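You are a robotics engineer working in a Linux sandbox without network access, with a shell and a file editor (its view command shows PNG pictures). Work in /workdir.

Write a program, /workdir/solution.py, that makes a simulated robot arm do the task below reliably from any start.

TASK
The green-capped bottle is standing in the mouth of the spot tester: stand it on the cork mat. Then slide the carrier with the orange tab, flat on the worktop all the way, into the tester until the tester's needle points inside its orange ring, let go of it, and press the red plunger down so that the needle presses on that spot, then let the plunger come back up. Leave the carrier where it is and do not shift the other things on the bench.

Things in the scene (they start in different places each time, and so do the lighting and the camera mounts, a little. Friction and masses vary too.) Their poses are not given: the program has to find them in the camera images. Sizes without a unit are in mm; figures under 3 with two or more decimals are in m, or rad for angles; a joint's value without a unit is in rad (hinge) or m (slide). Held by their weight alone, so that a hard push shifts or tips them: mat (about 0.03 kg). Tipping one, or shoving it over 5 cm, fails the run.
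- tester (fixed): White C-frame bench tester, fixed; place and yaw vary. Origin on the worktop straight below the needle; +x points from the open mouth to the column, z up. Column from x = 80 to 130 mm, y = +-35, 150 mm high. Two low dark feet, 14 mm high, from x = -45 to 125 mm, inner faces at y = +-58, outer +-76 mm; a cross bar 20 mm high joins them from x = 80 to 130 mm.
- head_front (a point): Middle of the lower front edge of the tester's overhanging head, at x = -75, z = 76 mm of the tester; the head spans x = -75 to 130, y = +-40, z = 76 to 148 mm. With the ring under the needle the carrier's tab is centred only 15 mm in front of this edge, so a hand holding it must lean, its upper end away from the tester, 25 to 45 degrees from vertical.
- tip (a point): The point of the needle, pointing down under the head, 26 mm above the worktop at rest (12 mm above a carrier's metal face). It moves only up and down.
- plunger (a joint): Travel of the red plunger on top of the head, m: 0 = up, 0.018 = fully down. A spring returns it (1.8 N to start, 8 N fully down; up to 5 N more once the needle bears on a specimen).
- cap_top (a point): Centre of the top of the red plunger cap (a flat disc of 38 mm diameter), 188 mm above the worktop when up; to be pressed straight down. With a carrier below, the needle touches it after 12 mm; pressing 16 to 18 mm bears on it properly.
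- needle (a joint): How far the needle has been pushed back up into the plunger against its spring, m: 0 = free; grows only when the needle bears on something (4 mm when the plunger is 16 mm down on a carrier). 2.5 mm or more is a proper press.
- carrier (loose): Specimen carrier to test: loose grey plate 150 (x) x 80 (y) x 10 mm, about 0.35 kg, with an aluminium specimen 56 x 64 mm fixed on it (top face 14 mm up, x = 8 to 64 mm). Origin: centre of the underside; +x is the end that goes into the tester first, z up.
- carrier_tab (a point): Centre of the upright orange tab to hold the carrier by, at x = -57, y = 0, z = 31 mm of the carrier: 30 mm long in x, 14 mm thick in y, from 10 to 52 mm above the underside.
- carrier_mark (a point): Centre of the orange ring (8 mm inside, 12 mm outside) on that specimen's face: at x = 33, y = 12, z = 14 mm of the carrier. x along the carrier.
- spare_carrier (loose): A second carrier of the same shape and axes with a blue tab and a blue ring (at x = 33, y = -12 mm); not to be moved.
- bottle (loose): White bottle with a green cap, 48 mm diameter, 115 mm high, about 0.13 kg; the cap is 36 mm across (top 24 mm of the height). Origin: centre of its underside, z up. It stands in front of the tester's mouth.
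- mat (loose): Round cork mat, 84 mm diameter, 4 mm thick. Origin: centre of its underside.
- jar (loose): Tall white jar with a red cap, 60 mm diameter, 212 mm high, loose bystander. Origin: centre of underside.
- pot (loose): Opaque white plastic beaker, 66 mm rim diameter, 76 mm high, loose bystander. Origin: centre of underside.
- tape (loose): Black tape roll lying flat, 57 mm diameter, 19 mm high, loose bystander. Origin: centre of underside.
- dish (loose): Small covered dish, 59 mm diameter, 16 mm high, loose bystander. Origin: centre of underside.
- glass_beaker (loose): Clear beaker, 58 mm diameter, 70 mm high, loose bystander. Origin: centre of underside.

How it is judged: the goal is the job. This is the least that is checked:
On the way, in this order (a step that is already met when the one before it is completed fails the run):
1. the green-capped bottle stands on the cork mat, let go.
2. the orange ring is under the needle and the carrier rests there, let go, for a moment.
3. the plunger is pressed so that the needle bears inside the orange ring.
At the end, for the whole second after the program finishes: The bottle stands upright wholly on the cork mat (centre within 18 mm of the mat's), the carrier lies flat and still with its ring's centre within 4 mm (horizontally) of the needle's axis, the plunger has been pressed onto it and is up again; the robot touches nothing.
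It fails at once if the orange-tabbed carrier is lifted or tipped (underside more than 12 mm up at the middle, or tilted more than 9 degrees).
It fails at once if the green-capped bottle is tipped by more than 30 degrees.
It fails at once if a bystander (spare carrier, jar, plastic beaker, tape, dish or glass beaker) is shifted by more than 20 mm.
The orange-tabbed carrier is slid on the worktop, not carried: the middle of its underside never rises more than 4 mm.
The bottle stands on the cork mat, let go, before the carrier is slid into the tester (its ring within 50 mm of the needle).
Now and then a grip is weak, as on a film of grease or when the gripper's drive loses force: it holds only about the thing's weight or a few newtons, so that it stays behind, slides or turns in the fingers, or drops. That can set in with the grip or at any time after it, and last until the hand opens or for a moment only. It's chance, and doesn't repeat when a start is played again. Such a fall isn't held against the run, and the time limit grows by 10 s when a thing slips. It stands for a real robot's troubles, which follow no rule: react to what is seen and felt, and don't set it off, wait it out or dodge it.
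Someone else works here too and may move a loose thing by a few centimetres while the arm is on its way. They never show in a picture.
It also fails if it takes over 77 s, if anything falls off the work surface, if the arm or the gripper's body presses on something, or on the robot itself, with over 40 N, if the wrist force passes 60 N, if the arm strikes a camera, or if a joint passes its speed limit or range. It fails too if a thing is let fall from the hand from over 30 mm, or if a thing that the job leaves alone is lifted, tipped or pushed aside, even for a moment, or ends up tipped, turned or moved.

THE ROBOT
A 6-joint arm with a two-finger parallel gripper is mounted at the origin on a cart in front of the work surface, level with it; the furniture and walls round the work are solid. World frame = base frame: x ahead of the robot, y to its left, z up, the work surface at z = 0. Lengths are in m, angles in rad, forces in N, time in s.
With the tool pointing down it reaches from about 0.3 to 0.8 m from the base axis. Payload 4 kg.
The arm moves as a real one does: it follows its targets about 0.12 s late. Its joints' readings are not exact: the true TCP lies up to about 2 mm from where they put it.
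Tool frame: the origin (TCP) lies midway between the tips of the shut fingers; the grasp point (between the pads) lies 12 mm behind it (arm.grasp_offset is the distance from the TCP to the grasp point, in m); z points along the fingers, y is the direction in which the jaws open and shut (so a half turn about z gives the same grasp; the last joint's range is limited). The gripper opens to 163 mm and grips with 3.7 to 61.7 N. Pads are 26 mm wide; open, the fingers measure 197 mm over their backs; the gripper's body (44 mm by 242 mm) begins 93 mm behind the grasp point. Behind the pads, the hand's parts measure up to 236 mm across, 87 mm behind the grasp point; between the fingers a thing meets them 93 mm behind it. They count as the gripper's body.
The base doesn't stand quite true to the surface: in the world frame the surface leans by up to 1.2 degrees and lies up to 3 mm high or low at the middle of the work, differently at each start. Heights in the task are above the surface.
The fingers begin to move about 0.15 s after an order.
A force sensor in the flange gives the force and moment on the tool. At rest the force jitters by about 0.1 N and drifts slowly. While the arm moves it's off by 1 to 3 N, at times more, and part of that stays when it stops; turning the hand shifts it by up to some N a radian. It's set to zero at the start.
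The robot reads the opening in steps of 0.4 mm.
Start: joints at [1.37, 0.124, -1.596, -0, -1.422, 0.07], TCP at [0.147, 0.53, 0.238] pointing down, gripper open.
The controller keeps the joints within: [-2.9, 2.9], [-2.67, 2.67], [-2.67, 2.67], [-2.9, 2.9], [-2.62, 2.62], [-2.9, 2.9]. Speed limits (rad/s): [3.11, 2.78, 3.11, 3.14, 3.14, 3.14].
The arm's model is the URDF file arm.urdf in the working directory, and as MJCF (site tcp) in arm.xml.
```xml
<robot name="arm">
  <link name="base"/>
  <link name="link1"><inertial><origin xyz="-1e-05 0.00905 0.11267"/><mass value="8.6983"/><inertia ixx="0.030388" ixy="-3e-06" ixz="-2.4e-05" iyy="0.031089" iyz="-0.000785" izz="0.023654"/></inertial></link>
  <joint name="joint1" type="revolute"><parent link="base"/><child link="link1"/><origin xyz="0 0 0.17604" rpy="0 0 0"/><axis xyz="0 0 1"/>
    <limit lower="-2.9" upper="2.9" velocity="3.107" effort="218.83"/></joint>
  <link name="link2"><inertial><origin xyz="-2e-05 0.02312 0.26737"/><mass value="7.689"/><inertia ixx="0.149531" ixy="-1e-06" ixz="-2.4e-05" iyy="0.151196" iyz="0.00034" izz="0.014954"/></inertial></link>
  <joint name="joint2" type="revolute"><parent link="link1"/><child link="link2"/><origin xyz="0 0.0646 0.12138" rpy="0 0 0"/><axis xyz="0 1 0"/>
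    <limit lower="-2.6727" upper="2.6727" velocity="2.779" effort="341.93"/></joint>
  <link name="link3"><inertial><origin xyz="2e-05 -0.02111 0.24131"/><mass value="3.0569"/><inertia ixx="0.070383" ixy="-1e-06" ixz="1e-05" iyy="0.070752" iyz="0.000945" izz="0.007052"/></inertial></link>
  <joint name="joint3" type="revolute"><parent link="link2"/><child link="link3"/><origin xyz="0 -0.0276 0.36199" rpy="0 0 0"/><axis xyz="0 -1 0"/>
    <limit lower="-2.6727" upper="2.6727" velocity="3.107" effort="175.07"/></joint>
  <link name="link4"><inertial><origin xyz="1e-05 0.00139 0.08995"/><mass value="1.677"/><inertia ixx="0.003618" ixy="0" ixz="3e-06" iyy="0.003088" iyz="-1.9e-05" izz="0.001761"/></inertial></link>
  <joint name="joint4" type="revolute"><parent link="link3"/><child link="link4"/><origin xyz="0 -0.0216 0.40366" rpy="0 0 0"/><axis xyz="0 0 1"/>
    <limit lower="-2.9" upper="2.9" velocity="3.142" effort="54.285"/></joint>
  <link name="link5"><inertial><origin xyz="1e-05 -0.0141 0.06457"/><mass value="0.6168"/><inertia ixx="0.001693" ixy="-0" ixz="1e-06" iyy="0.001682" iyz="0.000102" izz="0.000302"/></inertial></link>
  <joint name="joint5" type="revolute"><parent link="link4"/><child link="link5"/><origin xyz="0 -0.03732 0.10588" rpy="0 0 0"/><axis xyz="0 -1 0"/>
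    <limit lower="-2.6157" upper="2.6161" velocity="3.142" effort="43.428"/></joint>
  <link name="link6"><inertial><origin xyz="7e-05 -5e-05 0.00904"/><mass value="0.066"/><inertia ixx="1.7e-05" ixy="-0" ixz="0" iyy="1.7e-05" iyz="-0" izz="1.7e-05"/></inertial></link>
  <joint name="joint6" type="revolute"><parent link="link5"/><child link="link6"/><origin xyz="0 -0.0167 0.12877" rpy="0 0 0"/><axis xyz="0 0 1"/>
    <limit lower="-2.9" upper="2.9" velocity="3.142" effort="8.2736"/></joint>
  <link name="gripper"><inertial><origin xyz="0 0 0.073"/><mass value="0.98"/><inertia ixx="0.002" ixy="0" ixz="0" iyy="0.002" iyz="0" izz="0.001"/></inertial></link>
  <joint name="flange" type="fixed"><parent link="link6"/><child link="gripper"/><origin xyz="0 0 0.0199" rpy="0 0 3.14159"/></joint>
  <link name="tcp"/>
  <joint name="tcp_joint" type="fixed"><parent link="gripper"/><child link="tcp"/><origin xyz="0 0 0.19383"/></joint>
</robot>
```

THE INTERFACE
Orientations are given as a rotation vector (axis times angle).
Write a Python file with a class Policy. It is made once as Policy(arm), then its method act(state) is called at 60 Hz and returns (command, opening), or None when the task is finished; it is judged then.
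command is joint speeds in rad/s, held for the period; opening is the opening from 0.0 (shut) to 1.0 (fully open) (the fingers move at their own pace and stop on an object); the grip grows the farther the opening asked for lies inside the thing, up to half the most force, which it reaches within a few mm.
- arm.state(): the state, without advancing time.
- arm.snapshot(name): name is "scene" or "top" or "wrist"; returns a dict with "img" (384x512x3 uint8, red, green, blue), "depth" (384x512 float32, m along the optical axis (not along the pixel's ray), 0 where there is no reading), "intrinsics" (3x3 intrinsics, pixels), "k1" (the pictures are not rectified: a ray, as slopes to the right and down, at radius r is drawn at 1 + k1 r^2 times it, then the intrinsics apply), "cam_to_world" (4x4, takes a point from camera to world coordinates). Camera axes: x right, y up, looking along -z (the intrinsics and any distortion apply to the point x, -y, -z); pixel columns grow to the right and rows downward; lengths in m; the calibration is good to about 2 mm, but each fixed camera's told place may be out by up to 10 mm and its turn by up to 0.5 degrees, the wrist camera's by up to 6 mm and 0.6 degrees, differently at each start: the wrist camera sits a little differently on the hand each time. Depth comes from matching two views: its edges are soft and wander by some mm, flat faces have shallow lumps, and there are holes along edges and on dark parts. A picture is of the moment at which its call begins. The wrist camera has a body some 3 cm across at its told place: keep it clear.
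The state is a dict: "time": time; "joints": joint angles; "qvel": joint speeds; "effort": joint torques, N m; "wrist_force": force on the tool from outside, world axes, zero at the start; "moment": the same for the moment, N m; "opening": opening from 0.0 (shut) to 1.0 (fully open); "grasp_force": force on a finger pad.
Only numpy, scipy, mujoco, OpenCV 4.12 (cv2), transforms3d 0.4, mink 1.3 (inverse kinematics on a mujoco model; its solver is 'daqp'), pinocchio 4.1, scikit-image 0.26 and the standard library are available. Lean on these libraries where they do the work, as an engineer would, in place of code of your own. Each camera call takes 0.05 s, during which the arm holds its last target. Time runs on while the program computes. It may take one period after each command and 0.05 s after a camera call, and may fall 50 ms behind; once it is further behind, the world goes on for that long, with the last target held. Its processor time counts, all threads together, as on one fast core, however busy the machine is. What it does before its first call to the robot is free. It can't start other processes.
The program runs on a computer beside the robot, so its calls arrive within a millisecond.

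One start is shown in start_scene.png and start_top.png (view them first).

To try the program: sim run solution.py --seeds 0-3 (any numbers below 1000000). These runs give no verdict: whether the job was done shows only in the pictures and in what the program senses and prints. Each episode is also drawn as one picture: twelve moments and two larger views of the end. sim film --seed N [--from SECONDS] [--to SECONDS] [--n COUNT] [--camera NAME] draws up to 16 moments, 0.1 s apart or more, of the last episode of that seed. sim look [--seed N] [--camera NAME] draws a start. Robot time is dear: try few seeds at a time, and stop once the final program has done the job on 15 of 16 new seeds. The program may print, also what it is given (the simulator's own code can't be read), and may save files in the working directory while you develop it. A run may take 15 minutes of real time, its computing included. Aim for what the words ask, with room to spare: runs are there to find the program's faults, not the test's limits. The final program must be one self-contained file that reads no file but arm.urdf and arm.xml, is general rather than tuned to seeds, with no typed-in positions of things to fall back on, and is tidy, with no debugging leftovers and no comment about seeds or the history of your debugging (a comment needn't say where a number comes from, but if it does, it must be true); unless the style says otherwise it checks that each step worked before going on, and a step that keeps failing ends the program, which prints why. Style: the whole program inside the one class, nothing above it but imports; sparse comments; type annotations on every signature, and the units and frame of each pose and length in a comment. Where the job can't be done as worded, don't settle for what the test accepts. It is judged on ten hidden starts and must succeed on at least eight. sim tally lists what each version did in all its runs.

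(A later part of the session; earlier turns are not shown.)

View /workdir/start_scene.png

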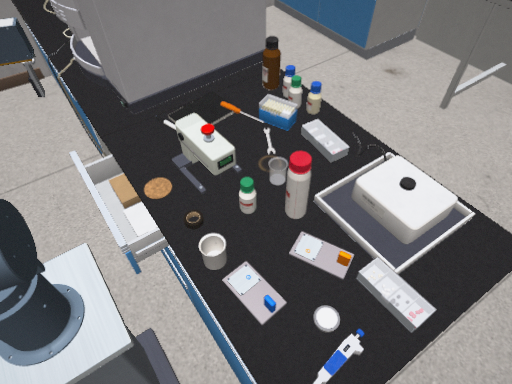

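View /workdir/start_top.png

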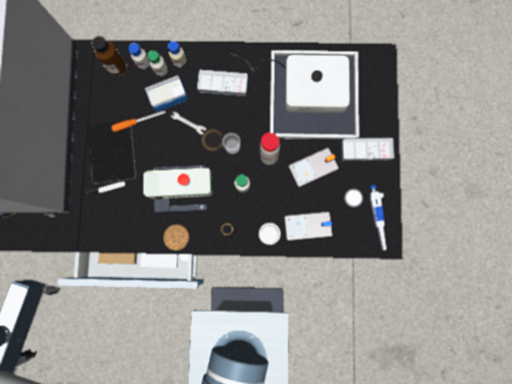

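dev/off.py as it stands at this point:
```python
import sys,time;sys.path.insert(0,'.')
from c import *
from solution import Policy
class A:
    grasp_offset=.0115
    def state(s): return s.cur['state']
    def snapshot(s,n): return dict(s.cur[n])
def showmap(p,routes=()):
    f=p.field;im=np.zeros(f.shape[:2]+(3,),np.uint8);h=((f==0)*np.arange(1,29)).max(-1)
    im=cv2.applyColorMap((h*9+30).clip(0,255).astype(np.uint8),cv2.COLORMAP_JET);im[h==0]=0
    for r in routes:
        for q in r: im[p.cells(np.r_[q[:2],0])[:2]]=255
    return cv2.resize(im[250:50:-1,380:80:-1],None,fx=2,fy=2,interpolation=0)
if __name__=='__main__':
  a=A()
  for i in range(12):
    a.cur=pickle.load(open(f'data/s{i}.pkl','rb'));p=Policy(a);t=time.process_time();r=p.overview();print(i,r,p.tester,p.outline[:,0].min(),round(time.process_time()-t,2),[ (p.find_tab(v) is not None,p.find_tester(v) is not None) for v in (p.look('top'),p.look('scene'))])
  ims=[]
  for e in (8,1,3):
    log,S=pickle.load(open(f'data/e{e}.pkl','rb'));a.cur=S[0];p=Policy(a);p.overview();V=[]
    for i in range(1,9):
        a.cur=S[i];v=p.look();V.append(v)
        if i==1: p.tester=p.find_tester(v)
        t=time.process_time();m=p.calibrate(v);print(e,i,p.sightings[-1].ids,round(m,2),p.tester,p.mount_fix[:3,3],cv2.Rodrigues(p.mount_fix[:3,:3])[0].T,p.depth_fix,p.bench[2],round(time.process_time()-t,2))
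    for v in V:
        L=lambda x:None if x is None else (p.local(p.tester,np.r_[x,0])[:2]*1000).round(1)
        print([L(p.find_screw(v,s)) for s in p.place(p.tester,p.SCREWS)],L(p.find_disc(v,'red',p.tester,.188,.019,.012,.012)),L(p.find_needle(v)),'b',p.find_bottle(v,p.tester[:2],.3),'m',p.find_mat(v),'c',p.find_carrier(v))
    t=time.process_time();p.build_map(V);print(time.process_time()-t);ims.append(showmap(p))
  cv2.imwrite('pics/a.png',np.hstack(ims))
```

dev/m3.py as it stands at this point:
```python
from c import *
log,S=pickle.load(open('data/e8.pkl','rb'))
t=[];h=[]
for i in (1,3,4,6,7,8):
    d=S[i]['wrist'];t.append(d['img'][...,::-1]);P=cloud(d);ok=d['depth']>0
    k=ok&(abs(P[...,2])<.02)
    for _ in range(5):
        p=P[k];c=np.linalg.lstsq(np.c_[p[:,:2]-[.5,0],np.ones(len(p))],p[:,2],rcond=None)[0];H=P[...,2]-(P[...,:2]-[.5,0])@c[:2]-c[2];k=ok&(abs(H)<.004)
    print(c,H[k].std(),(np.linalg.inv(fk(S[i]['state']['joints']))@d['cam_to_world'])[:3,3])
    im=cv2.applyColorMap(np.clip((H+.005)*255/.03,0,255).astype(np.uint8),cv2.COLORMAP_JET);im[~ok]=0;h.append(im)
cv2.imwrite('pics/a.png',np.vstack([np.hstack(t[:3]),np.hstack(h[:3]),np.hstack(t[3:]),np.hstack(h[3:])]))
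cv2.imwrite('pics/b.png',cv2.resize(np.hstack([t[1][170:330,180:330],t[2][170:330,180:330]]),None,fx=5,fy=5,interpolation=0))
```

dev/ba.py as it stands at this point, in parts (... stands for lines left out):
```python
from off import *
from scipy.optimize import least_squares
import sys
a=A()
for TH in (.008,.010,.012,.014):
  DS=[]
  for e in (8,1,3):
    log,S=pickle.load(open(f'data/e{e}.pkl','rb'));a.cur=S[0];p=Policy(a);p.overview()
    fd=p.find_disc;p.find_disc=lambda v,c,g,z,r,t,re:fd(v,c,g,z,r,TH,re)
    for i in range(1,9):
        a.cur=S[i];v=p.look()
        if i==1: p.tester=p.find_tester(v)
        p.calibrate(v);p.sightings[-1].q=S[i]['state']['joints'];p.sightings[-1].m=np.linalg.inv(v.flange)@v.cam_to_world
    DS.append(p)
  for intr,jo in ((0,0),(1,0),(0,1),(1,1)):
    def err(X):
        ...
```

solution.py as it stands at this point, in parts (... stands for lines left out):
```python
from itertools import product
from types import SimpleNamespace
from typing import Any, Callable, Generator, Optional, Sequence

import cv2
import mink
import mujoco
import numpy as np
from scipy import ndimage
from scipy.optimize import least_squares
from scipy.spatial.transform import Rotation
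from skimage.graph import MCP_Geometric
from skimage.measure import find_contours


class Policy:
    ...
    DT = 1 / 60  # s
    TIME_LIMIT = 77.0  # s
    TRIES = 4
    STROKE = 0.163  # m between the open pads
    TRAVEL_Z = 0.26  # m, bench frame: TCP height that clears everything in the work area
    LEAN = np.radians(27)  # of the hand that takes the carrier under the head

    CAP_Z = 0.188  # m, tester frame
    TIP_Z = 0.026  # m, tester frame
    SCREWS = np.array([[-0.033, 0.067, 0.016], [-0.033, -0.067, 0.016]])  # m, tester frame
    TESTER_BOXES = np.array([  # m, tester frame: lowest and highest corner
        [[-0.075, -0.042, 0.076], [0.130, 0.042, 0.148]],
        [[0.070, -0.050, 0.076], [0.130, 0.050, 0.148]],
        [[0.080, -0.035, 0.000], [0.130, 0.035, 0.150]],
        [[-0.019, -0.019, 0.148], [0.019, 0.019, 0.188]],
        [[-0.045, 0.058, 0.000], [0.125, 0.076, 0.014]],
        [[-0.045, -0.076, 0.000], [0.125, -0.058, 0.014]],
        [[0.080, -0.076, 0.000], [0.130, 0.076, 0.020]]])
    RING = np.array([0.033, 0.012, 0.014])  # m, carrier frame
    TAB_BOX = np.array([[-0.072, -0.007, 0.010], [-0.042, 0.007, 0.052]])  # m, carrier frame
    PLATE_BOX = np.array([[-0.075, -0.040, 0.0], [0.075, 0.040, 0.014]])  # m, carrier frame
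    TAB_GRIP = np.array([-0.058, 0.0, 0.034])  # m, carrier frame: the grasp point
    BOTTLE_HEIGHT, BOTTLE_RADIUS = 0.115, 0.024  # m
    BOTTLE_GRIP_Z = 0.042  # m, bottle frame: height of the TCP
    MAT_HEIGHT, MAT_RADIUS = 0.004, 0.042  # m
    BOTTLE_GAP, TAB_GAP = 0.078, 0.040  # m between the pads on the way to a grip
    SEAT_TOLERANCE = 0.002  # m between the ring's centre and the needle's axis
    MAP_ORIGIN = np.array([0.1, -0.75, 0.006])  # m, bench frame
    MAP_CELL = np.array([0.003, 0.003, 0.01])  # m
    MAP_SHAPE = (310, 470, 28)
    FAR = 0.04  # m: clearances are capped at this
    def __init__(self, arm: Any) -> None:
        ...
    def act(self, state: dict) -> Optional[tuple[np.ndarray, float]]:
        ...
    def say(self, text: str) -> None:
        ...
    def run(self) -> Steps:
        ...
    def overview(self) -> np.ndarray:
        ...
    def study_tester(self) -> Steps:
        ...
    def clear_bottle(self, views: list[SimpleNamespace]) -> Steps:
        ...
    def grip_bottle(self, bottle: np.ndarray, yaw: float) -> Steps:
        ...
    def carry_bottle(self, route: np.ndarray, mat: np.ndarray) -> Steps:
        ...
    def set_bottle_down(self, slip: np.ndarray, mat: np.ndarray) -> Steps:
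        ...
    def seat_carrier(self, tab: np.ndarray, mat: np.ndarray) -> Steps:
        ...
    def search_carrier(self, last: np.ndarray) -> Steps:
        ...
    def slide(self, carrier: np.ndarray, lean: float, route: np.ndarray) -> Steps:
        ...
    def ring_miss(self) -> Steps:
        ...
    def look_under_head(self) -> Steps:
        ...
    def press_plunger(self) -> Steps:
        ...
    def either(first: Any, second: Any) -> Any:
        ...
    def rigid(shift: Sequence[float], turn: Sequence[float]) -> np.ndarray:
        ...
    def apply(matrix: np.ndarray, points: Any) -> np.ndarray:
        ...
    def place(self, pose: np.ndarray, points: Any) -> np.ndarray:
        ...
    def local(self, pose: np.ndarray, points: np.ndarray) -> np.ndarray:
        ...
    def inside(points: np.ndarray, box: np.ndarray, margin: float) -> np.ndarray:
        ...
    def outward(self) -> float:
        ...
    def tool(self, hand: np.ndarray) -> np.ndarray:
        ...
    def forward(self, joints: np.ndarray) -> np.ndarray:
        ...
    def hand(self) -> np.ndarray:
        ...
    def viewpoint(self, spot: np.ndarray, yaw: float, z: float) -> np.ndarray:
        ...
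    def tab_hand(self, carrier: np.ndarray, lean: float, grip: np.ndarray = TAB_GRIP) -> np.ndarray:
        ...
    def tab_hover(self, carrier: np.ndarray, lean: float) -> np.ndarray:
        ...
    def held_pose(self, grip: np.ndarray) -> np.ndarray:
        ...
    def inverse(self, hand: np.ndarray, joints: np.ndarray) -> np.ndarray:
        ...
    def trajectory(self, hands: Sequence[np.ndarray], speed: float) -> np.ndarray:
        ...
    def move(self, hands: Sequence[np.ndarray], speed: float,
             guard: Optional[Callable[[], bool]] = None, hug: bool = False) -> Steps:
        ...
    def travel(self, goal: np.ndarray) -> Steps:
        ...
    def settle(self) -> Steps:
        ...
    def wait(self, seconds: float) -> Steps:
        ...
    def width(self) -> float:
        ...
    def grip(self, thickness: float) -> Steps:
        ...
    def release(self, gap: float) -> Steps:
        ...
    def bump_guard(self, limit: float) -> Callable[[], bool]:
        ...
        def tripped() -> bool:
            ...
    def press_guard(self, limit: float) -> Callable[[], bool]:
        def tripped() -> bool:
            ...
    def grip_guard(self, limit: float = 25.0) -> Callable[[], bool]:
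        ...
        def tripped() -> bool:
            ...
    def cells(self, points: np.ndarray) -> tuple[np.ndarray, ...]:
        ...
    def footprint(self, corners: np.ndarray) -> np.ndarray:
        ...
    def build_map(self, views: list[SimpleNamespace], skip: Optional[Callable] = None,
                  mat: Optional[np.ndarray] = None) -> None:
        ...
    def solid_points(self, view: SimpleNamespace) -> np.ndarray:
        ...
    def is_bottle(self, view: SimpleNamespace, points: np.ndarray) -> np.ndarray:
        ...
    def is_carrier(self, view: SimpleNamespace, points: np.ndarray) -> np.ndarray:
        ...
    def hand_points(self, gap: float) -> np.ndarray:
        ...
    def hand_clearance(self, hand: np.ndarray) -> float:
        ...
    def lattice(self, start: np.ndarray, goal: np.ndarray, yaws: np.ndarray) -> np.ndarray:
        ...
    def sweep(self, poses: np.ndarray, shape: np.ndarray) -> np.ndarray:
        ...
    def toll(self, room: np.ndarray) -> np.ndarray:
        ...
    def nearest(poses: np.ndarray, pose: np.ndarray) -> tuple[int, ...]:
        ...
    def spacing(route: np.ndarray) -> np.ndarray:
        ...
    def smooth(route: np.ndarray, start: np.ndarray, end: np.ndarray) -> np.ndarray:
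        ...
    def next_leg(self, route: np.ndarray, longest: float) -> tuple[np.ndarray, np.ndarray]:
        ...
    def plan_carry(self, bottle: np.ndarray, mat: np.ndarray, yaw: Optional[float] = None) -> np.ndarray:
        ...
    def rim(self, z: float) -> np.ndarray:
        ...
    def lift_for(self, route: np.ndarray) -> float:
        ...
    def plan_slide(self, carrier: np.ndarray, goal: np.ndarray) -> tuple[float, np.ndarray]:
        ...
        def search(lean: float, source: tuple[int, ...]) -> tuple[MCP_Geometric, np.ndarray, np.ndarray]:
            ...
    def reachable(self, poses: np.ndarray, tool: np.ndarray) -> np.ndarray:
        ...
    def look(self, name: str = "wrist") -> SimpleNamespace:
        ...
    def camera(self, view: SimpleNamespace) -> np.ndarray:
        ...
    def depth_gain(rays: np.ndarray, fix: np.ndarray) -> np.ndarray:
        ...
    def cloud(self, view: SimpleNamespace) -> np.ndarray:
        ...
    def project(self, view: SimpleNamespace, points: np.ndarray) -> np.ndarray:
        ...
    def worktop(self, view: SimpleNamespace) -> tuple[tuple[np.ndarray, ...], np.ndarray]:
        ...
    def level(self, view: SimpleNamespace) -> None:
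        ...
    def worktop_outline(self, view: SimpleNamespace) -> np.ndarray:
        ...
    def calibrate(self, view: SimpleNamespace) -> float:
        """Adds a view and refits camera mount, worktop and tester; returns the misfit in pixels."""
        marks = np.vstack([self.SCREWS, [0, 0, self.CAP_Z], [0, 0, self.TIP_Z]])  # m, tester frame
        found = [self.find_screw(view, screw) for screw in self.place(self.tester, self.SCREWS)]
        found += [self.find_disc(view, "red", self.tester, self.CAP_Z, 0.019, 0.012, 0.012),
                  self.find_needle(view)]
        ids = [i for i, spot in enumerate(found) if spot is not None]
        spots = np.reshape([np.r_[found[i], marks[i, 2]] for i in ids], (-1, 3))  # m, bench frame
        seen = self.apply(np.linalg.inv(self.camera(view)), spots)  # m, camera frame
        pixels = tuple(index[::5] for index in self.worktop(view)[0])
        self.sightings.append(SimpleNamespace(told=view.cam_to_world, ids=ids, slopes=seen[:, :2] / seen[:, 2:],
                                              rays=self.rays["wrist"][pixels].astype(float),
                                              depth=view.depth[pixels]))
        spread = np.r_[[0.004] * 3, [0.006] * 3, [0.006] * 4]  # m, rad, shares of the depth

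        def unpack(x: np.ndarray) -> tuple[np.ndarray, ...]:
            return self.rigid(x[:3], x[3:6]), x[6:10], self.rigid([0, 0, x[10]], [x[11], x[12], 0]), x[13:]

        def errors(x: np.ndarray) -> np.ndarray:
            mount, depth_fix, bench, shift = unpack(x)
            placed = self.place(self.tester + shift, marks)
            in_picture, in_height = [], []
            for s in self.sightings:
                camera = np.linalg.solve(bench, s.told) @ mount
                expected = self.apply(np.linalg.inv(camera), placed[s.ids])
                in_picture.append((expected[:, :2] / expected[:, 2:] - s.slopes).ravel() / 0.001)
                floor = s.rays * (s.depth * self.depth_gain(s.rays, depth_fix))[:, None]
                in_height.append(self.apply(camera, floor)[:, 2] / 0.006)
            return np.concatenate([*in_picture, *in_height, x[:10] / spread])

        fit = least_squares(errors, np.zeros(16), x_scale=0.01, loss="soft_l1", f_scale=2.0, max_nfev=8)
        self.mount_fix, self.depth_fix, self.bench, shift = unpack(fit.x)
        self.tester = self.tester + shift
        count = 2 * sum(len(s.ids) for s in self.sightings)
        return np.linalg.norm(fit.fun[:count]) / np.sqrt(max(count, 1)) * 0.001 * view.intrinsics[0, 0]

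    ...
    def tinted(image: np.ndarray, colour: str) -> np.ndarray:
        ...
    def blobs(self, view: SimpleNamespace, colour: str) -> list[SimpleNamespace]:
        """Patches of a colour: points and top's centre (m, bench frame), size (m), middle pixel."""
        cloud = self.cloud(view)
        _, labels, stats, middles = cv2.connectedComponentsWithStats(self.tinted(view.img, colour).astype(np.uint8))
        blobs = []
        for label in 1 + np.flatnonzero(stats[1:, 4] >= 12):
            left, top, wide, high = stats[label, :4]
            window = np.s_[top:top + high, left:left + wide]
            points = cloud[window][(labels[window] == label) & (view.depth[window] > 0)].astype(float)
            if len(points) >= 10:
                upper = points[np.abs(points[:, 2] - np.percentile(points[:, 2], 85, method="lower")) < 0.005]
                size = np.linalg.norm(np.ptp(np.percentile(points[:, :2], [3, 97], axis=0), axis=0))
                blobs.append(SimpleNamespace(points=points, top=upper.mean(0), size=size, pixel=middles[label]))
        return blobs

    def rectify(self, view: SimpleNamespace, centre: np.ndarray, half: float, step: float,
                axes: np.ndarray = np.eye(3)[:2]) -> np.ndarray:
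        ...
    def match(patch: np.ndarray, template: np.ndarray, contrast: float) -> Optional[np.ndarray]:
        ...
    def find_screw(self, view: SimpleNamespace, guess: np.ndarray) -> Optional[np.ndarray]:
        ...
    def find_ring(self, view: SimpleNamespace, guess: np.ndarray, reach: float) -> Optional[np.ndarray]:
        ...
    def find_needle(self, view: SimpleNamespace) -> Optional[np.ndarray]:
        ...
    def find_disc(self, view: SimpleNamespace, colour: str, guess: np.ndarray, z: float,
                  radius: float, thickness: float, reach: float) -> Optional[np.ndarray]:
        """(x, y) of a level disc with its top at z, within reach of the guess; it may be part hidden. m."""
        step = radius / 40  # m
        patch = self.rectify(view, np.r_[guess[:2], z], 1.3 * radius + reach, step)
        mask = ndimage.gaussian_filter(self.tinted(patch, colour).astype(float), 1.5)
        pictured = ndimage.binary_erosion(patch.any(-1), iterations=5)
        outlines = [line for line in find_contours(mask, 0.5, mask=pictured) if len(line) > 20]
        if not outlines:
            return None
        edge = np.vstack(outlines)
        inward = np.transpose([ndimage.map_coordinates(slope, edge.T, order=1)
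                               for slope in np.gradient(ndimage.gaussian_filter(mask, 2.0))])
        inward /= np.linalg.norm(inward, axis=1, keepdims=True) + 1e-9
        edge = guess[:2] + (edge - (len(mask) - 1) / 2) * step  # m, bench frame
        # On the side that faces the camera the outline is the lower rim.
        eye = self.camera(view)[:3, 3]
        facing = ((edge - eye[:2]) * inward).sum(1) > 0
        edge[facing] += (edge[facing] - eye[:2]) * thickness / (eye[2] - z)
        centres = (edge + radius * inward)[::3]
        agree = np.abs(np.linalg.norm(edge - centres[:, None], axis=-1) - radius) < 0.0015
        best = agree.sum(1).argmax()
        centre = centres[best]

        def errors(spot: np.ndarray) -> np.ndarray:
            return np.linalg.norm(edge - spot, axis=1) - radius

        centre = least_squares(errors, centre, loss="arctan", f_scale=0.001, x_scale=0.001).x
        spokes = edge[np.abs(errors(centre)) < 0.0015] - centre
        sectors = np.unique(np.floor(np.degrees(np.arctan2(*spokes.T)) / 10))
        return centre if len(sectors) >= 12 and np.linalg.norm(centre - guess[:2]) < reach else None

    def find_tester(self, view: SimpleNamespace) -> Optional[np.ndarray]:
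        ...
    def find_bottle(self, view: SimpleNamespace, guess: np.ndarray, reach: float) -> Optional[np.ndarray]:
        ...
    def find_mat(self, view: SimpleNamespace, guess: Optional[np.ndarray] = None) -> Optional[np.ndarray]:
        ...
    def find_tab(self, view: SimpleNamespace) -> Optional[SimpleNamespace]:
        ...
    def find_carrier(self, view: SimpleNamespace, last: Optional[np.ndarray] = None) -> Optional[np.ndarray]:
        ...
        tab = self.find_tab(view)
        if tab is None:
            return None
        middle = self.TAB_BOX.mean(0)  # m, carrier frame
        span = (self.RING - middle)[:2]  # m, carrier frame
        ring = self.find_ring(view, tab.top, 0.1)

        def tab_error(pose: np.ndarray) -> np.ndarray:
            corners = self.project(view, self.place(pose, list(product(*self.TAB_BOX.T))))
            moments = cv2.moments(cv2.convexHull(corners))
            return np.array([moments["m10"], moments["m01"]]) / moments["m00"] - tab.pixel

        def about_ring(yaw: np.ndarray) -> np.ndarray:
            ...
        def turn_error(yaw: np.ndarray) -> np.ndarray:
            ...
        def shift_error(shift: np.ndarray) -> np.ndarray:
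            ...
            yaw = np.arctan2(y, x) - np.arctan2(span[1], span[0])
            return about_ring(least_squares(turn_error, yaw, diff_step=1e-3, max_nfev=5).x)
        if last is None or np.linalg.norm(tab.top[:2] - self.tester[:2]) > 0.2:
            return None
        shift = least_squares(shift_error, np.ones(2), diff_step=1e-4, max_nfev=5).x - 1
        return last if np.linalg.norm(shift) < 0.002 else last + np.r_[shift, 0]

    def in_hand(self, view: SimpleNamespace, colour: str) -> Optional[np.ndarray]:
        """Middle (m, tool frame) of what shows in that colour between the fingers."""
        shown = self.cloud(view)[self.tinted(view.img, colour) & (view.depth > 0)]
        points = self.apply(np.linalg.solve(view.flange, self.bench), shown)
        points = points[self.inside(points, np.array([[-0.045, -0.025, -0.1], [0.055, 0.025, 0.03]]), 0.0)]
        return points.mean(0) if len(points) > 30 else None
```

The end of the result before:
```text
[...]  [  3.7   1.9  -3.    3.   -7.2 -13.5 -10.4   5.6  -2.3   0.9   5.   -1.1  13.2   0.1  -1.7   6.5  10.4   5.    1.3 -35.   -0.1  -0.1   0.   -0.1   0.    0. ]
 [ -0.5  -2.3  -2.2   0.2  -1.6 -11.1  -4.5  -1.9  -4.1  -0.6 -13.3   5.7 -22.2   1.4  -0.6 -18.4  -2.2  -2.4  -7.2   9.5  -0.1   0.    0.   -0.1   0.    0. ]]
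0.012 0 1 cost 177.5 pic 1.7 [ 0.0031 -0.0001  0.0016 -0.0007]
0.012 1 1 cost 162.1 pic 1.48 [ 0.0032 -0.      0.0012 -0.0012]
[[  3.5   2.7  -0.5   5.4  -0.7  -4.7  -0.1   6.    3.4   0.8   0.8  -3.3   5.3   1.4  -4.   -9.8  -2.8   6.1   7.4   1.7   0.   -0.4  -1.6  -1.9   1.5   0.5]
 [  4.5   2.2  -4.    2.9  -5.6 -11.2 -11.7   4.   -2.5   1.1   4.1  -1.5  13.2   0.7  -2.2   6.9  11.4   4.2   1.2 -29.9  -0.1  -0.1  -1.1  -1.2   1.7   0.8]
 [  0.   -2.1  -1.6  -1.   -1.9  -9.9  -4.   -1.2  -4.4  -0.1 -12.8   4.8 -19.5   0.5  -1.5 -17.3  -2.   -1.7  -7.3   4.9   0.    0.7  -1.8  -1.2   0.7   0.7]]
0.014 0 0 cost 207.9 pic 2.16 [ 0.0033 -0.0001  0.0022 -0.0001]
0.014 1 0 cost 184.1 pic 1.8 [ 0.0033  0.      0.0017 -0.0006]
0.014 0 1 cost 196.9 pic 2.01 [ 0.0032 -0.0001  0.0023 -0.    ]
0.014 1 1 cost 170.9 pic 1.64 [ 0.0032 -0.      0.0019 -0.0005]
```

```bash
cd /workdir; sed -i 's/\[\[-0.033, 0.067, 0.016\], \[-0.033, -0.067, 0.016\]\]/[[-0.030, 0.067, 0.0175], [-0.030, -0.067, 0.0175]]/' solution.py
cat > dev/v.py <<'E'
from off import *
a=A();R=[]
for e in (8,1,3):
    log,S=pickle.load(open(f'data/e{e}.pkl','rb'));a.cur=S[0];p=Policy(a);p.overview();r=[]
    for i in ((1,2,5,6,6) if e==8 else (1,2,5,6,7)):
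        a.cur=S[i];v=p.look()
        if i==1: p.tester=p.find_tester(v)
        im=p.rectify(v,np.r_[p.tester[:2],.188],.036,.0002);m=p.tinted(im,'red').astype(np.uint8)
        cv2.drawContours(im,cv2.findContours(m,1,1)[0],-1,(0,255,0));cv2.circle(im,(180,180),95,(0,0,255));r.append(im)
    R.append(np.hstack(r))
cv2.imwrite('pics/a.png',np.vstack(R)[...,::-1])
E
python dev/v.py
```

View /workdir/pics/a.png

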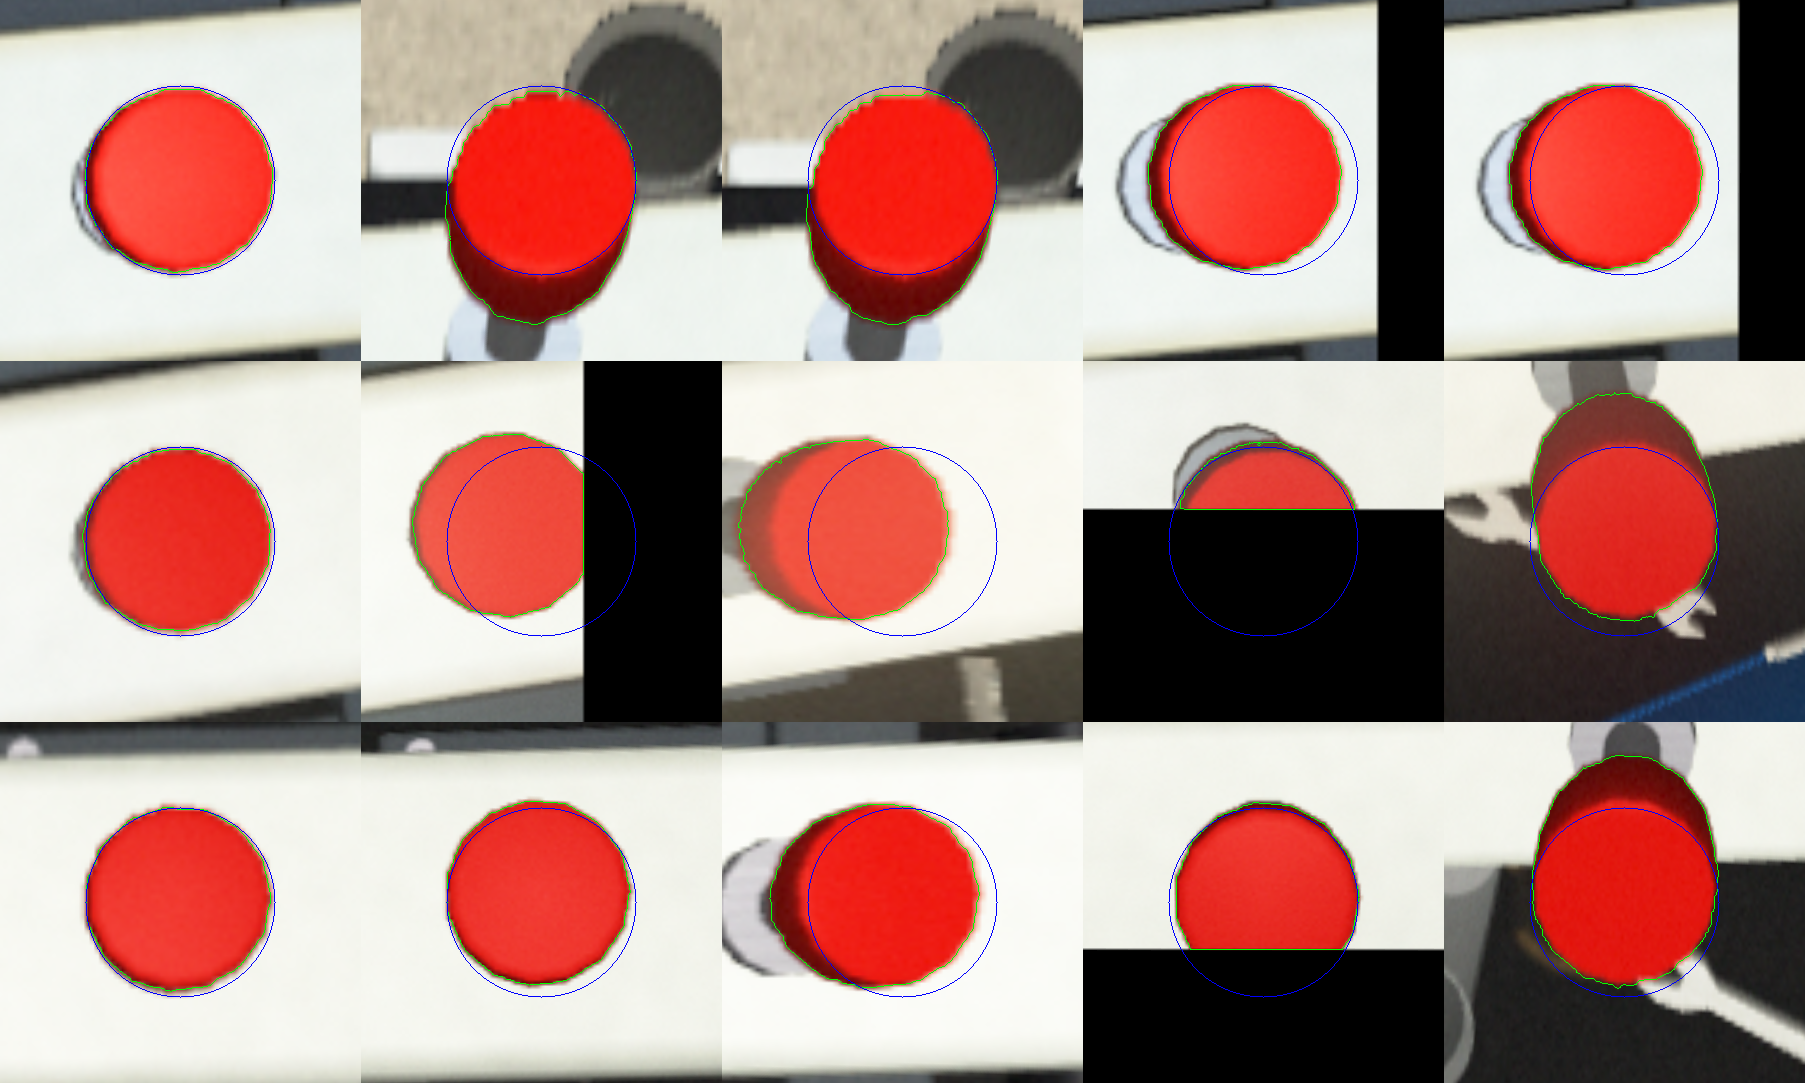

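```bash
cd /workdir; python - <<'E'
s=open('solution.py').read()
s=s.replace('''        best = agree.sum(1).argmax()
        centre = centres[best]

        def errors(spot: np.ndarray) -> np.ndarray:
            return np.linalg.norm(edge - spot, axis=1) - radius

        centre = least_squares(errors, centre, loss="arctan", f_scale=0.001, x_scale=0.001).x
        spokes = edge[np.abs(errors(centre)) < 0.0015] - centre
        sectors = np.unique(np.floor(np.degrees(np.arctan2(*spokes.T)) / 10))
        return centre if len(sectors) >= 12 and np.linalg.norm(centre - guess[:2]) < reach else None
''','''
        def errors(circle: np.ndarray) -> np.ndarray:
            return 1000 * np.r_[np.linalg.norm(edge - circle[:2], axis=1) - circle[2], [circle[2] - radius] * 20]

        fit = least_squares(errors, np.r_[centres[agree.sum(1).argmax()], radius], loss="arctan", x_scale=0.001)
        centre = fit.x[:2]
        spokes = edge[np.abs(fit.fun[:len(edge)]) < 1.5] - centre
        sectors = np.unique(np.floor(np.degrees(np.arctan2(*spokes.T)) / 10))
        return centre if len(sectors) >= 36 * cover and np.linalg.norm(centre - guess[:2]) < reach else None
''')
s=s.replace('''thickness: float, reach: float) -> Optional[np.ndarray]:
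        """(x, y) of a level disc with its top at z, within reach of the guess; it may be part hidden. m."""''','''thickness: float, reach: float, cover: float = 0.33) -> Optional[np.ndarray]:
        """(x, y) of a level disc with its top at z, within reach of the guess (x, y); all in m.

        Cover is the share of its rim that has to show.
        """''')
s=s.replace("0.019, 0.012, 0.012),","0.019, 0.009, 0.015, 0.8),")
open('solution.py','w').write(s)
E
sed -i 's/lambda v,c,g,z,r,t,re:fd(v,c,g,z,r,TH,re)/lambda v,c,g,z,r,t,*re:fd(v,c,g,z,r,TH,*re)/; s/(.008,.010,.012,.014)/(.007,.008,.009,.010,.011)/; s/TH==.012/TH==.009/' dev/ba.py; OMP_NUM_THREADS=1 python dev/ba.py;  OMP_NUM_THREADS=1 python dev/off.py | tail -n +13
```

```text
0.007 0 0 cost 106.4 pic 0.37 [ 0.0032 -0.0001  0.0023 -0.    ]
0.007 1 0 cost 104.9 pic 0.34 [ 0.0032  0.      0.0023 -0.0001]
0.007 0 1 cost 98.8 pic 0.24 [ 0.0032 -0.0001  0.0026  0.0002]
0.007 1 1 cost 102.6 pic 0.45 [ 0.0031 -0.      0.0025  0.0001]
0.008 0 0 cost 116.5 pic 0.85 [ 0.0032 -0.      0.002  -0.0002]
0.008 1 0 cost 114.0 pic 0.7 [ 0.0032  0.      0.002  -0.0003]
0.008 0 1 cost 110.5 pic 0.83 [ 0.0032 -0.0001  0.0021 -0.0002]
0.008 1 1 cost 107.4 pic 0.66 [ 0.0031 -0.      0.002  -0.0004]
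0.009 0 0 cost 115.1 pic 0.84 [ 0.0032 -0.      0.0017 -0.0006]
0.009 1 0 cost 113.1 pic 0.71 [ 0.0031  0.      0.0017 -0.0007]
[[  2.6   0.5  -1.    5.9  -1.5  -3.8  -1.7   6.1   3.5   0.8   1.5  -2.1   5.2  -0.1   0.   -0.9   0.7   5.6   3.5   3.8   0.    0.   -0.1  -0.1  -0.1   0. ]
 [  3.8   1.6  -0.2   1.9  -0.8 -13.4  -6.6  -0.1  -2.    0.3   7.   -1.3  15.3   0.    0.    0.3   0.4  -1.   -0.1  -0.3  -0.1  -0.1   0.   -0.1   0.    0. ]
 [ -0.6  -0.6  -2.    1.2  -1.2 -10.7  -0.1  -2.2  -3.3   1.  -14.9   5.7 -21.7   0.   -0.2   0.    1.6  -2.8  -0.9  -4.2  -0.1  -0.1   0.   -0.1   0.    0. ]]
0.009 0 1 cost 109.3 pic 0.82 [ 0.0032 -0.0001  0.0017 -0.0006]
0.009 1 1 cost 106.8 pic 0.66 [ 0.0031 -0.      0.0016 -0.0007]
[[  3.    0.4  -1.4   5.6  -1.7  -3.5  -2.8   7.    3.2   0.7   2.1  -2.5   7.   -0.5  -0.8  -0.9   1.7   6.5   3.4   4.9   0.    0.9   0.   -1.2  -0.4   0.3]
 [  4.3   1.4  -0.2   1.1  -0.5 -12.3  -7.2  -0.2  -2.5   0.3   7.6  -1.9  16.   -0.3  -0.8   0.9   1.6  -0.5  -1.1  -3.9  -0.1   0.   -0.1  -1.1  -0.6   0.9]
 [ -0.4  -0.7  -1.7   0.5  -1.7 -10.2  -0.3  -1.6  -3.3   1.2 -14.2   4.8 -20.2  -0.6  -0.9   0.7   1.5  -1.9  -1.4  -5.3   0.    0.3  -0.5  -1.   -0.3   0.7]]
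0.01 0 0 cost 115.5 pic 0.84 [ 0.0031  0.      0.0013 -0.0009]
0.01 1 0 cost 113.3 pic 0.71 [ 0.0031  0.      0.0013 -0.001 ]
0.01 0 1 cost 109.7 pic 0.81 [ 0.0031 -0.      0.0013 -0.0009]
0.01 1 1 cost 107.1 pic 0.66 [ 0.0031 -0.      0.0012 -0.0011]
0.011 0 0 cost 116.2 pic 0.85 [ 0.0031  0.      0.001  -0.0012]
0.011 1 0 cost 113.9 pic 0.73 [ 0.0031  0.      0.0009 -0.0014]
0.011 0 1 cost 110.2 pic 0.81 [ 0.0031 -0.      0.0009 -0.0013]
0.011 1 1 cost 107.7 pic 0.68 [ 0.0031 -0.      0.0009 -0.0015]
8 1 [0, 1, 2] 0.11 [0.5392 0.1817 1.6687] [ 0.0001  0.0002 -0.0005] [[0.0035 0.0015 0.0043]] [ 0.0002  0.0011  0.0006 -0.0001] [-0.0054 -0.0031  1.      0.0014] 0.02
8 2 [1, 2] 0.07 [0.5397 0.1826 1.6587] [-0.      0.0012 -0.0002] [[ 0.0011  0.003  -0.0024]] [-0.      0.0004 -0.0001 -0.0002] [-0.0072 -0.002   1.      0.0026] 0.03
8 3 [1, 3] 0.13 [0.5403 0.1825 1.6593] [-0.      0.0007  0.0001] [[ 0.0032  0.0026 -0.0017]] [ 0.0008  0.0001 -0.0013 -0.0001] [-0.0035 -0.0024  1.      0.0006] 0.03
8 4 [0, 1, 3] 0.22 [0.5403 0.1826 1.6591] [-0.      0.001  -0.0003] [[ 0.0025  0.003  -0.0019]] [-0.     -0.0003 -0.0004  0.0001] [-0.005  -0.0026  1.      0.0013] 0.04
8 5 [1, 2] 0.2 [0.5401 0.1826 1.6587] [-0.      0.0009 -0.0003] [[ 0.0025  0.0031 -0.0023]] [-0.0003 -0.0004 -0.0005  0.    ] [-0.0048 -0.0025  1.      0.0013] 0.04
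8 6 [0, 1, 2] 0.2 [0.5397 0.1803 1.6582] [ 0.0024  0.0006 -0.0005] [[ 0.002   0.0034 -0.0026]] [-0.0005  0.0005 -0.0003  0.0004] [-0.0052 -0.0017  1.      0.0015] 0.04
8 7 [0, 1] 0.44 [0.5399 0.1803 1.6566] [ 0.0025  0.0004 -0.0004] [[ 0.0027  0.0033 -0.0028]] [-0.0005  0.0008  0.0004  0.0002] [-0.005  -0.0016  1.      0.0015] 0.04
8 8 [] 0.44 [0.5399 0.1803 1.6565] [ 0.0025  0.0005 -0.0003] [[ 0.0026  0.0034 -0.0031]] [-0.0005  0.001   0.0006  0.001 ] [-0.0048 -0.0021  1.      0.0014] 0.05
[array([-30.1,  67.1]), array([-30. , -66.9])] [ 0.1 -0. ] None b [0.5579 0.0325] m [0.7142 0.0343] c None
[None, array([-29.9, -67. ])] [0.5 1.4] None b [0.5586 0.0325] m [0.7145 0.0344] c None
[None, array([-29.9, -67. ])] None [-0.3 -0.7] b None m [0.7232 0.0475] c None
[array([-29.9,  68. ]), array([-29.8, -66.8])] None [-0.2 -0.5] b None m [0.7233 0.0474] c None
[None, array([-29.9, -67. ])] [0.6 1.4] None b [0.5587 0.0325] m [0.7235 0.0475] c None
[array([-29.8,  67. ]), array([-29.5, -67. ])] [0.4 0. ] None b [0.5578 0.0324] m [0.7237 0.0476] c None
[array([-29.5,  67. ]), None] None None b [0.5579 0.0318] m [0.7236 0.0478] c [ 0.6176 -0.2452  1.3545]
[None, None] None None b None m None c [ 0.6174 -0.2451  1.3547]
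0.13935596299999986
1 1 [0, 1, 2] 0.11 [0.5456 0.1835 1.7261] [ 0.0003  0.     -0.0006] [[ 0.0078 -0.0004  0.0006]] [-0.0018 -0.0003 -0.0021 -0.0003] [-0.0098  0.0003  1.      0.0009] 0.02
1 2 [0, 1] 0.3 [0.544  0.1783 1.7255] [ 0.0041 -0.0001 -0.0002] [[ 0.0044 -0.0031 -0.0008]] [-0.001  -0.0019 -0.0023 -0.0011] [-0.0089 -0.0017  1.      0.0008] 0.03
1 3 [] 0.22 [0.5444 0.178  1.7253] [ 0.0043  0.0004 -0.0006] [[ 0.0039 -0.0033 -0.0008]] [-0.0012 -0.0018 -0.0016 -0.0009] [-0.01   -0.0021  0.9999  0.0012] 0.03
1 4 [0] 0.1 [0.5446 0.1785 1.7203] [0.0036 0.0005 0.0016] [[ 0.0032 -0.0033 -0.0077]] [-0.0055  0.0017 -0.001   0.0009] [-0.0141 -0.0019  0.9999  0.0076] 0.03
1 5 [1, 2] 0.1 [0.5453 0.1788 1.7125] [0.0039 0.0018 0.0006] [[ 0.0014 -0.0013 -0.0135]] [-0.0051  0.0012 -0.0022  0.0006] [-0.0159 -0.0011  0.9999  0.0075] 0.04
1 6 [0] 0.11 [0.5454 0.1787 1.7124] [0.0039 0.0018 0.0005] [[ 0.0014 -0.0015 -0.0135]] [-0.0052  0.0009 -0.0023  0.0005] [-0.0154 -0.0011  0.9999  0.0072] 0.04
1 7 [0, 2] 0.68 [0.5452 0.1785 1.7127] [0.004  0.0002 0.0007] [[ 0.0039 -0.0029 -0.0044]] [-0.0032 -0.0013 -0.002  -0.0012] [-0.0083 -0.0011  1.      0.0029] 0.05
1 8 [0, 2] 0.75 [0.5454 0.1786 1.7126] [0.0044 0.0002 0.0002] [[ 0.0041 -0.0026 -0.0034]] [-0.0031 -0.0013 -0.0019 -0.0012] [-0.0078 -0.0009  1.      0.0022] 0.05
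[array([-31. ,  68.1]), array([-29.7, -66. ])] [-0.3  0.2] None b [0.5735 0.0146] m [0.3814 0.2191] c None
[array([-31.1,  67.6]), array([-29.7, -66.5])] [-0.4 -0.6] None b [0.5742 0.0147] m [0.3816 0.2193] c None
[None, None] None None b [0.5721 0.0136] m None c None
[array([-29.2,  68.6]), None] None None b [0.5725 0.0138] m None c None
[None, array([-29.7, -68.9])] [ 0.6 -1.9] None b [0.5752 0.0143] m [0.3849 0.2201] c None
[array([-29.6,  67.4]), None] [ 1.5 -2.4] None b None m [0.3817 0.2209] c None
[array([-31.3,  67.5]), None] [ 0.2 -2.2] None b [0.5727 0.0158] m [0.3829 0.2192] c None
[array([-30. ,  67.2]), None] [ 0.8 -0.9] None b [0.5735 0.0163] m [0.382  0.2204] c None
0.16215120699999996
3 1 [1, 2] 0.0 [0.5319 0.1446 1.5921] [0. 0. 0.] [[0. 0. 0.]] [-0.0002  0.0002  0.0002  0.0003] [ 0.0173  0.0112  0.9998 -0.0113] 0.02
3 2 [1, 2] 0.03 [0.5318 0.1426 1.5914] [-0.0005 -0.0009 -0.0002] [[ 0.0015 -0.0047 -0.0007]] [ 0.0007 -0.0002 -0.0005 -0.0004] [ 0.0192  0.006   0.9998 -0.0122] 0.03
3 3 [] 0.21 [0.5306 0.143  1.5923] [ 0.0004 -0.0005  0.0029] [[-0.0012 -0.0008 -0.0004]] [-0.0027  0.0006 -0.0003  0.0009] [ 0.0124  0.006   0.9999 -0.0037] 0.03
3 4 [0, 1] 0.32 [0.5325 0.1429 1.5902] [-0.0013 -0.0012  0.0007] [[ 0.0031 -0.0052 -0.0094]] [ 0.0005  0.0023 -0.0002  0.0026] [ 0.02    0.0046  0.9998 -0.0118] 0.04
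3 5 [1, 2] 0.11 [0.5329 0.143  1.5799] [-0.0003 -0.0002 -0.0015] [[ 0.0009 -0.0031 -0.0112]] [ 0.0009  0.0001 -0.003   0.0013] [ 0.0214  0.0054  0.9998 -0.0148] 0.04
3 6 [0] 0.12 [0.5328 0.143  1.5798] [-0.0004 -0.0002 -0.0014] [[ 0.0009 -0.0031 -0.0112]] [ 0.0012 -0.0002 -0.0032  0.0011] [ 0.0215  0.0056  0.9998 -0.0149] 0.05
3 7 [2] 0.13 [0.5328 0.1429 1.5806] [-0.0007 -0.0005 -0.0017] [[ 0.0017 -0.0041 -0.0107]] [ 0.0003  0.0009 -0.0028  0.0008] [ 0.0216  0.006   0.9997 -0.0148] 0.05
3 8 [0, 2] 0.13 [0.5329 0.143  1.5802] [-0.0007 -0.0005 -0.0017] [[ 0.0018 -0.004  -0.0108]] [ 0.0002  0.0008 -0.0028  0.0007] [ 0.0216  0.006   0.9997 -0.0148] 0.06
[None, array([-29.8, -66.8])] [ 0.1 -0. ] None b [ 0.5379 -0.0284] m [0.3858 0.246 ] c None
[None, array([-29.9, -66.7])] [0.  0.1] None b [ 0.5378 -0.0283] m [0.386  0.2459] c None
[None, None] None None b [ 0.538  -0.0299] m None c [ 0.6286 -0.2265  1.662 ]
[array([-30.1,  66.8]), array([-29.8, -67.1])] None None b [ 0.5381 -0.0304] m None c [ 0.6262 -0.2273  1.5885]
[None, array([-30. , -67.2])] [ 0.7 -0. ] None b None m [0.3867 0.2458] c None
[array([-30. ,  67.2]), None] [ 0.1 -0.6] None b [ 0.5375 -0.0278] m [0.3733 0.2675] c None
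[None, None] [-0.2 -1.3] None b [ 0.5362 -0.0274] m [0.3735 0.2669] c None
[array([-30. ,  67.2]), None] [ 0.1 -0.1] None b [ 0.5376 -0.028 ] m [0.3733 0.2674] c None
0.17754751400000002
```

```bash
cd /workdir; python - <<'E'
s=open('solution.py').read()
s=s.replace("0.067, 0.0175]","0.067, 0.018]").replace("0.019, 0.009, 0.015, 0.8)","0.019, 0.008, 0.015, 0.8)")
s=s.replace("size=size, pixel=middles[label]))","size=size,\n                                             pixel=middles[label], area=stats[label, 4]))")
s=s.replace("size (m), middle pixel.","size (m), middle and area (pixels).")
a=s.index("        def tab_error(");b=s.index("    def in_hand")
s=s[:a]+'''        def silhouette(pose: np.ndarray) -> tuple[np.ndarray, float]:
            corners = self.project(view, self.place(pose, list(product(*self.TAB_BOX.T))))
            moments = cv2.moments(cv2.convexHull(corners))
            return np.array([moments["m10"], moments["m01"]]) / moments["m00"], moments["m00"]

        def posed(change: np.ndarray) -> np.ndarray:
            if len(change) == 2:
                return last + np.r_[change, 0]
            return np.r_[self.place(np.r_[ring, yaw + change], -self.RING)[:2], yaw + change]

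        def errors(change: np.ndarray) -> np.ndarray:
            return silhouette(posed(change))[0] - tab.pixel

        if ring is not None and abs(np.linalg.norm(ring - tab.top[:2]) - np.linalg.norm(span)) < 0.012:
            x, y = ring - tab.top[:2]
            yaw, change = np.arctan2(y, x) - np.arctan2(span[1], span[0]), np.zeros(1)  # a turn about the ring
        elif last is not None and np.linalg.norm(tab.top[:2] - self.tester[:2]) < 0.2:
            change = np.zeros(2)  # m, bench frame: a shift
        else:
            return None
        change = np.linalg.lstsq(approx_fprime(change, errors, 1e-3), -errors(change), rcond=None)[0]
        pose = posed(change)
        return pose if tab.area > 0.7 * silhouette(pose)[1] else None

'''+s[b:]
s=s.replace("import least_squares","import approx_fprime, least_squares")
open('solution.py','w').write(s)
E
cat > dev/rec_tail.py <<'E'

import pickle,time,traceback
Base=Policy
class Policy(Base):
    def __init__(s,arm):
        s.shots=[];s.log=[];s.routes=[]
        class W:
            grasp_offset=arm.grasp_offset
            def state(_): return arm.state()
            def snapshot(_,n):
                st=arm.state();d=arm.snapshot(n);s.shots.append({'state':st,n:d,'name':n,'cal':(s.bench,s.mount_fix,s.depth_fix,s.tester)});return d
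        super().__init__(W())
    def calibrate(s,v):
        m=super().calibrate(v);s.say(f'cal {s.sightings[-1].ids} {m:.2f} {np.round(s.tester,4)} mount {np.round(s.mount_fix[:3,3]*1e3,1)} bench {np.round(s.bench[2],4)}');return m
    def plan_slide(s,*a):
        r=super().plan_slide(*a);s.routes.append((s.field,r[1]));s.say(f'slide lean {r[0]:.2f} {r[1][0].round(4)} -> {r[1][-1].round(4)}');return r
    def plan_carry(s,*a):
        r=super().plan_carry(*a);s.routes.append((s.field,r));s.say(f'carry {r[0].round(3)} -> {r[-1].round(3)} lift {s.lift_for(r)}');return r
    def in_hand(s,*a):
        r=super().in_hand(*a);s.say(f'  inhand {None if r is None else (r*1e3).round(1)} w {s.width()*1e3:.1f} g {s.state["grasp_force"]:.0f} F {s.state["wrist_force"].round(1)}');return r
    def act(s,st):
        try: r=super().act(st)
        except Exception: print(traceback.format_exc());r=None
        s.log.append((st,s.target,s.gap))
        if r is None:
            fn='data/r_%d.pkl'%(time.time_ns()%10**11);print('FILE',fn)
            pickle.dump((s.log,s.shots,[((f*1000).astype(np.uint8),q) for f,q in s.routes]),open(fn,'wb'))
        return r
E
cat > dev/go.sh <<'E'
#!/bin/bash
cd /workdir; cat solution.py dev/rec_tail.py $2 > dev/rec.py; sim run dev/rec.py --seeds $1 > dev/out.txt
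awk '/^seed [0-9]+:/{s=$2+0} /FILE/{print "mv " $2 " data/r" s ".pkl"}' dev/out.txt | sh; grep -v FILE dev/out.txt
E
chmod +x dev/go.sh; OMP_NUM_THREADS=1 python dev/off.py | grep -o " c \[.*"; dev/go.sh 0-1
```

```text
 c [ 0.6175 -0.2453  1.3547]
 c [ 0.6173 -0.2452  1.3549]
 c [ 0.6263 -0.2272  1.5883]
seed 0: ran (49.16 s, 0.53 s of it while the program computed)
  peaks (forces smoothed over 0.04 s; joint_speed as a share of its limit): {'wrist_N': 18.27, 'joint_speed': 0.63}
  printed:
    [  2.1 s] cal [0, 1, 2] 0.07 [0.5458 0.1434 1.3859] mount [ 0.3  0.1 -0.3] bench [-0.      0.0136  0.9999  0.0018]
    [  4.0 s] cal [1, 3] 0.09 [0.5495 0.141  1.384 ] mount [-0.   2.6 -1.8] bench [ 2.5e-03  8.9e-03  1.0e+00 -3.0e-04]
    [  6.2 s] cal [0, 1, 2] 0.29 [0.5484 0.1438 1.3846] mount [-2.3  2.6 -3.3] bench [ 9.0e-04  9.1e-03  1.0e+00 -2.0e-04]
    [  6.2 s] carry [ 0.501 -0.     1.704] -> [0.706 0.035 1.914] lift 0.013
    [  9.5 s]   inhand [  5.9   0.7 -68.2] w 46.7 g 31 F [-4.2 -0.2 -0.8]
    [ 10.3 s]   inhand [  6.    0.6 -68.2] w 46.7 g 31 F [-3.7  0.3 -2.3]
    [ 11.4 s]   inhand [  5.9   0.6 -68.1] w 46.7 g 31 F [-4.3 -0.2 -3. ]
    [ 12.5 s]   inhand [  5.9   0.6 -68.1] w 46.7 g 31 F [-4.   0.3 -1.3]
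    [ 13.5 s]   inhand [  6.    0.6 -68.1] w 46.7 g 31 F [-6.5  0.1 -1.7]
    [ 16.6 s] the bottle stands 2.6 mm from the mat's centre
    [ 18.2 s] cal [1] 0.42 [0.5482 0.1433 1.3848] mount [-1.7  2.7 -2.6] bench [5.0e-04 8.1e-03 1.0e+00 6.0e-04]
    [ 19.5 s] cal [] 0.43 [0.5481 0.1434 1.3847] mount [-1.6  2.5 -2.6] bench [7.0e-04 8.5e-03 1.0e+00 7.0e-04]
    [ 19.5 s] slide lean 0.47 [ 0.6411 -0.2528  1.1362] -> [0.5537 0.1088 1.3847]
    [ 22.5 s]   inhand [  8.4   1.  -25.5] w 13.7 g 31 F [-0.1 -0.7  3.9]
    [ 24.2 s]   inhand [  8.7   1.  -26.2] w 13.7 g 31 F [-3.6 -1.1  0.7]
    [ 26.2 s]   inhand [  8.5   0.9 -26.4] w 13.7 g 31 F [-2.1 -2.3 10.9]
    [ 28.1 s]   inhand [  8.6   1.  -27.5] w 13.7 g 31 F [-4.2 -1.5  8.5]
    [ 32.1 s] the ring is 2.7 mm from the needle
    [ 32.1 s] slide lean 0.47 [0.5537 0.1088 1.3847] -> [0.556  0.1102 1.3847]
    [ 36.5 s]   inhand [  9.1   1.  -26.3] w 13.7 g 31 F [-2.  -1.7  4. ]
    [ 37.0 s]   inhand [  9.1   1.  -26.5] w 13.7 g 31 F [-0.9 -1.3  1.8]
    [ 41.0 s] the ring is 1.7 mm from the needle
    [ 46.7 s] pressed 17.5 mm with 17.0 N
    [ 47.8 s] done
seed 1: ran (23.49 s, 0.54 s of it while the program computed)
  peaks (forces smoothed over 0.04 s; joint_speed as a share of its limit): {'wrist_N': 23.92, 'joint_speed': 0.63}
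  printed:
    [  2.1 s] cal [0, 1, 2] 0.04 [0.5416 0.1834 1.7267] mount [ 0.  0. -0.] bench [-0.0189  0.      0.9998  0.007 ]
    [  4.0 s] cal [3] 0.15 [0.5461 0.1819 1.7245] mount [-1.   0.3  1.5] bench [-0.0096 -0.0037  0.9999  0.0049]
    [  6.3 s] cal [0, 1, 2] 0.66 [0.5446 0.1787 1.7242] mount [2.4 0.2 1.4] bench [-0.0067 -0.0013  1.      0.0026]
    [  6.3 s] carry [0.574 0.014 1.496] -> [0.381 0.219 0.239] lift 0.028
    [  9.6 s]   inhand [  5.    0.5 -69.9] w 46.4 g 31 F [ 0.7  1.3 -1. ]
    [ 10.6 s]   inhand [  5.1   0.5 -69.9] w 46.4 g 31 F [ 1.6  1.5 -1.7]
    [ 11.7 s]   inhand [  5.1   0.5 -69.9] w 46.4 g 31 F [-2.  -1.4 -1.8]
    [ 12.8 s]   inhand [  5.    0.5 -69.9] w 46.4 g 31 F [-4.9 -0.7 -1.3]
    [ 13.9 s]   inhand [  5.    0.4 -70. ] w 46.4 g 31 F [-4.9 -0.1 -2.1]
    [ 15.0 s]   inhand [  4.9   0.4 -69.9] w 46.4 g 31 F [-5.5 -0.8 -1.2]
    [ 18.5 s] the bottle stands 1.1 mm from the mat's centre
    [ 20.6 s] cal [0] 0.57 [0.5448 0.1783 1.7236] mount [2.9 0.9 1. ] bench [-0.0074 -0.001   1.      0.0024]
    [ 21.9 s] cal [] 0.54 [0.5448 0.1783 1.7231] mount [2.8 1.1 0.9] bench [-0.0078 -0.0017  1.      0.0026]
    [ 21.9 s] giving up: there is no clear way for the carrier into the tester
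seed 0 drawn, picture: /workdir/pics/film_17_0.png
seed 1 drawn, picture: /workdir/pics/film_17_1.png
2 run
```

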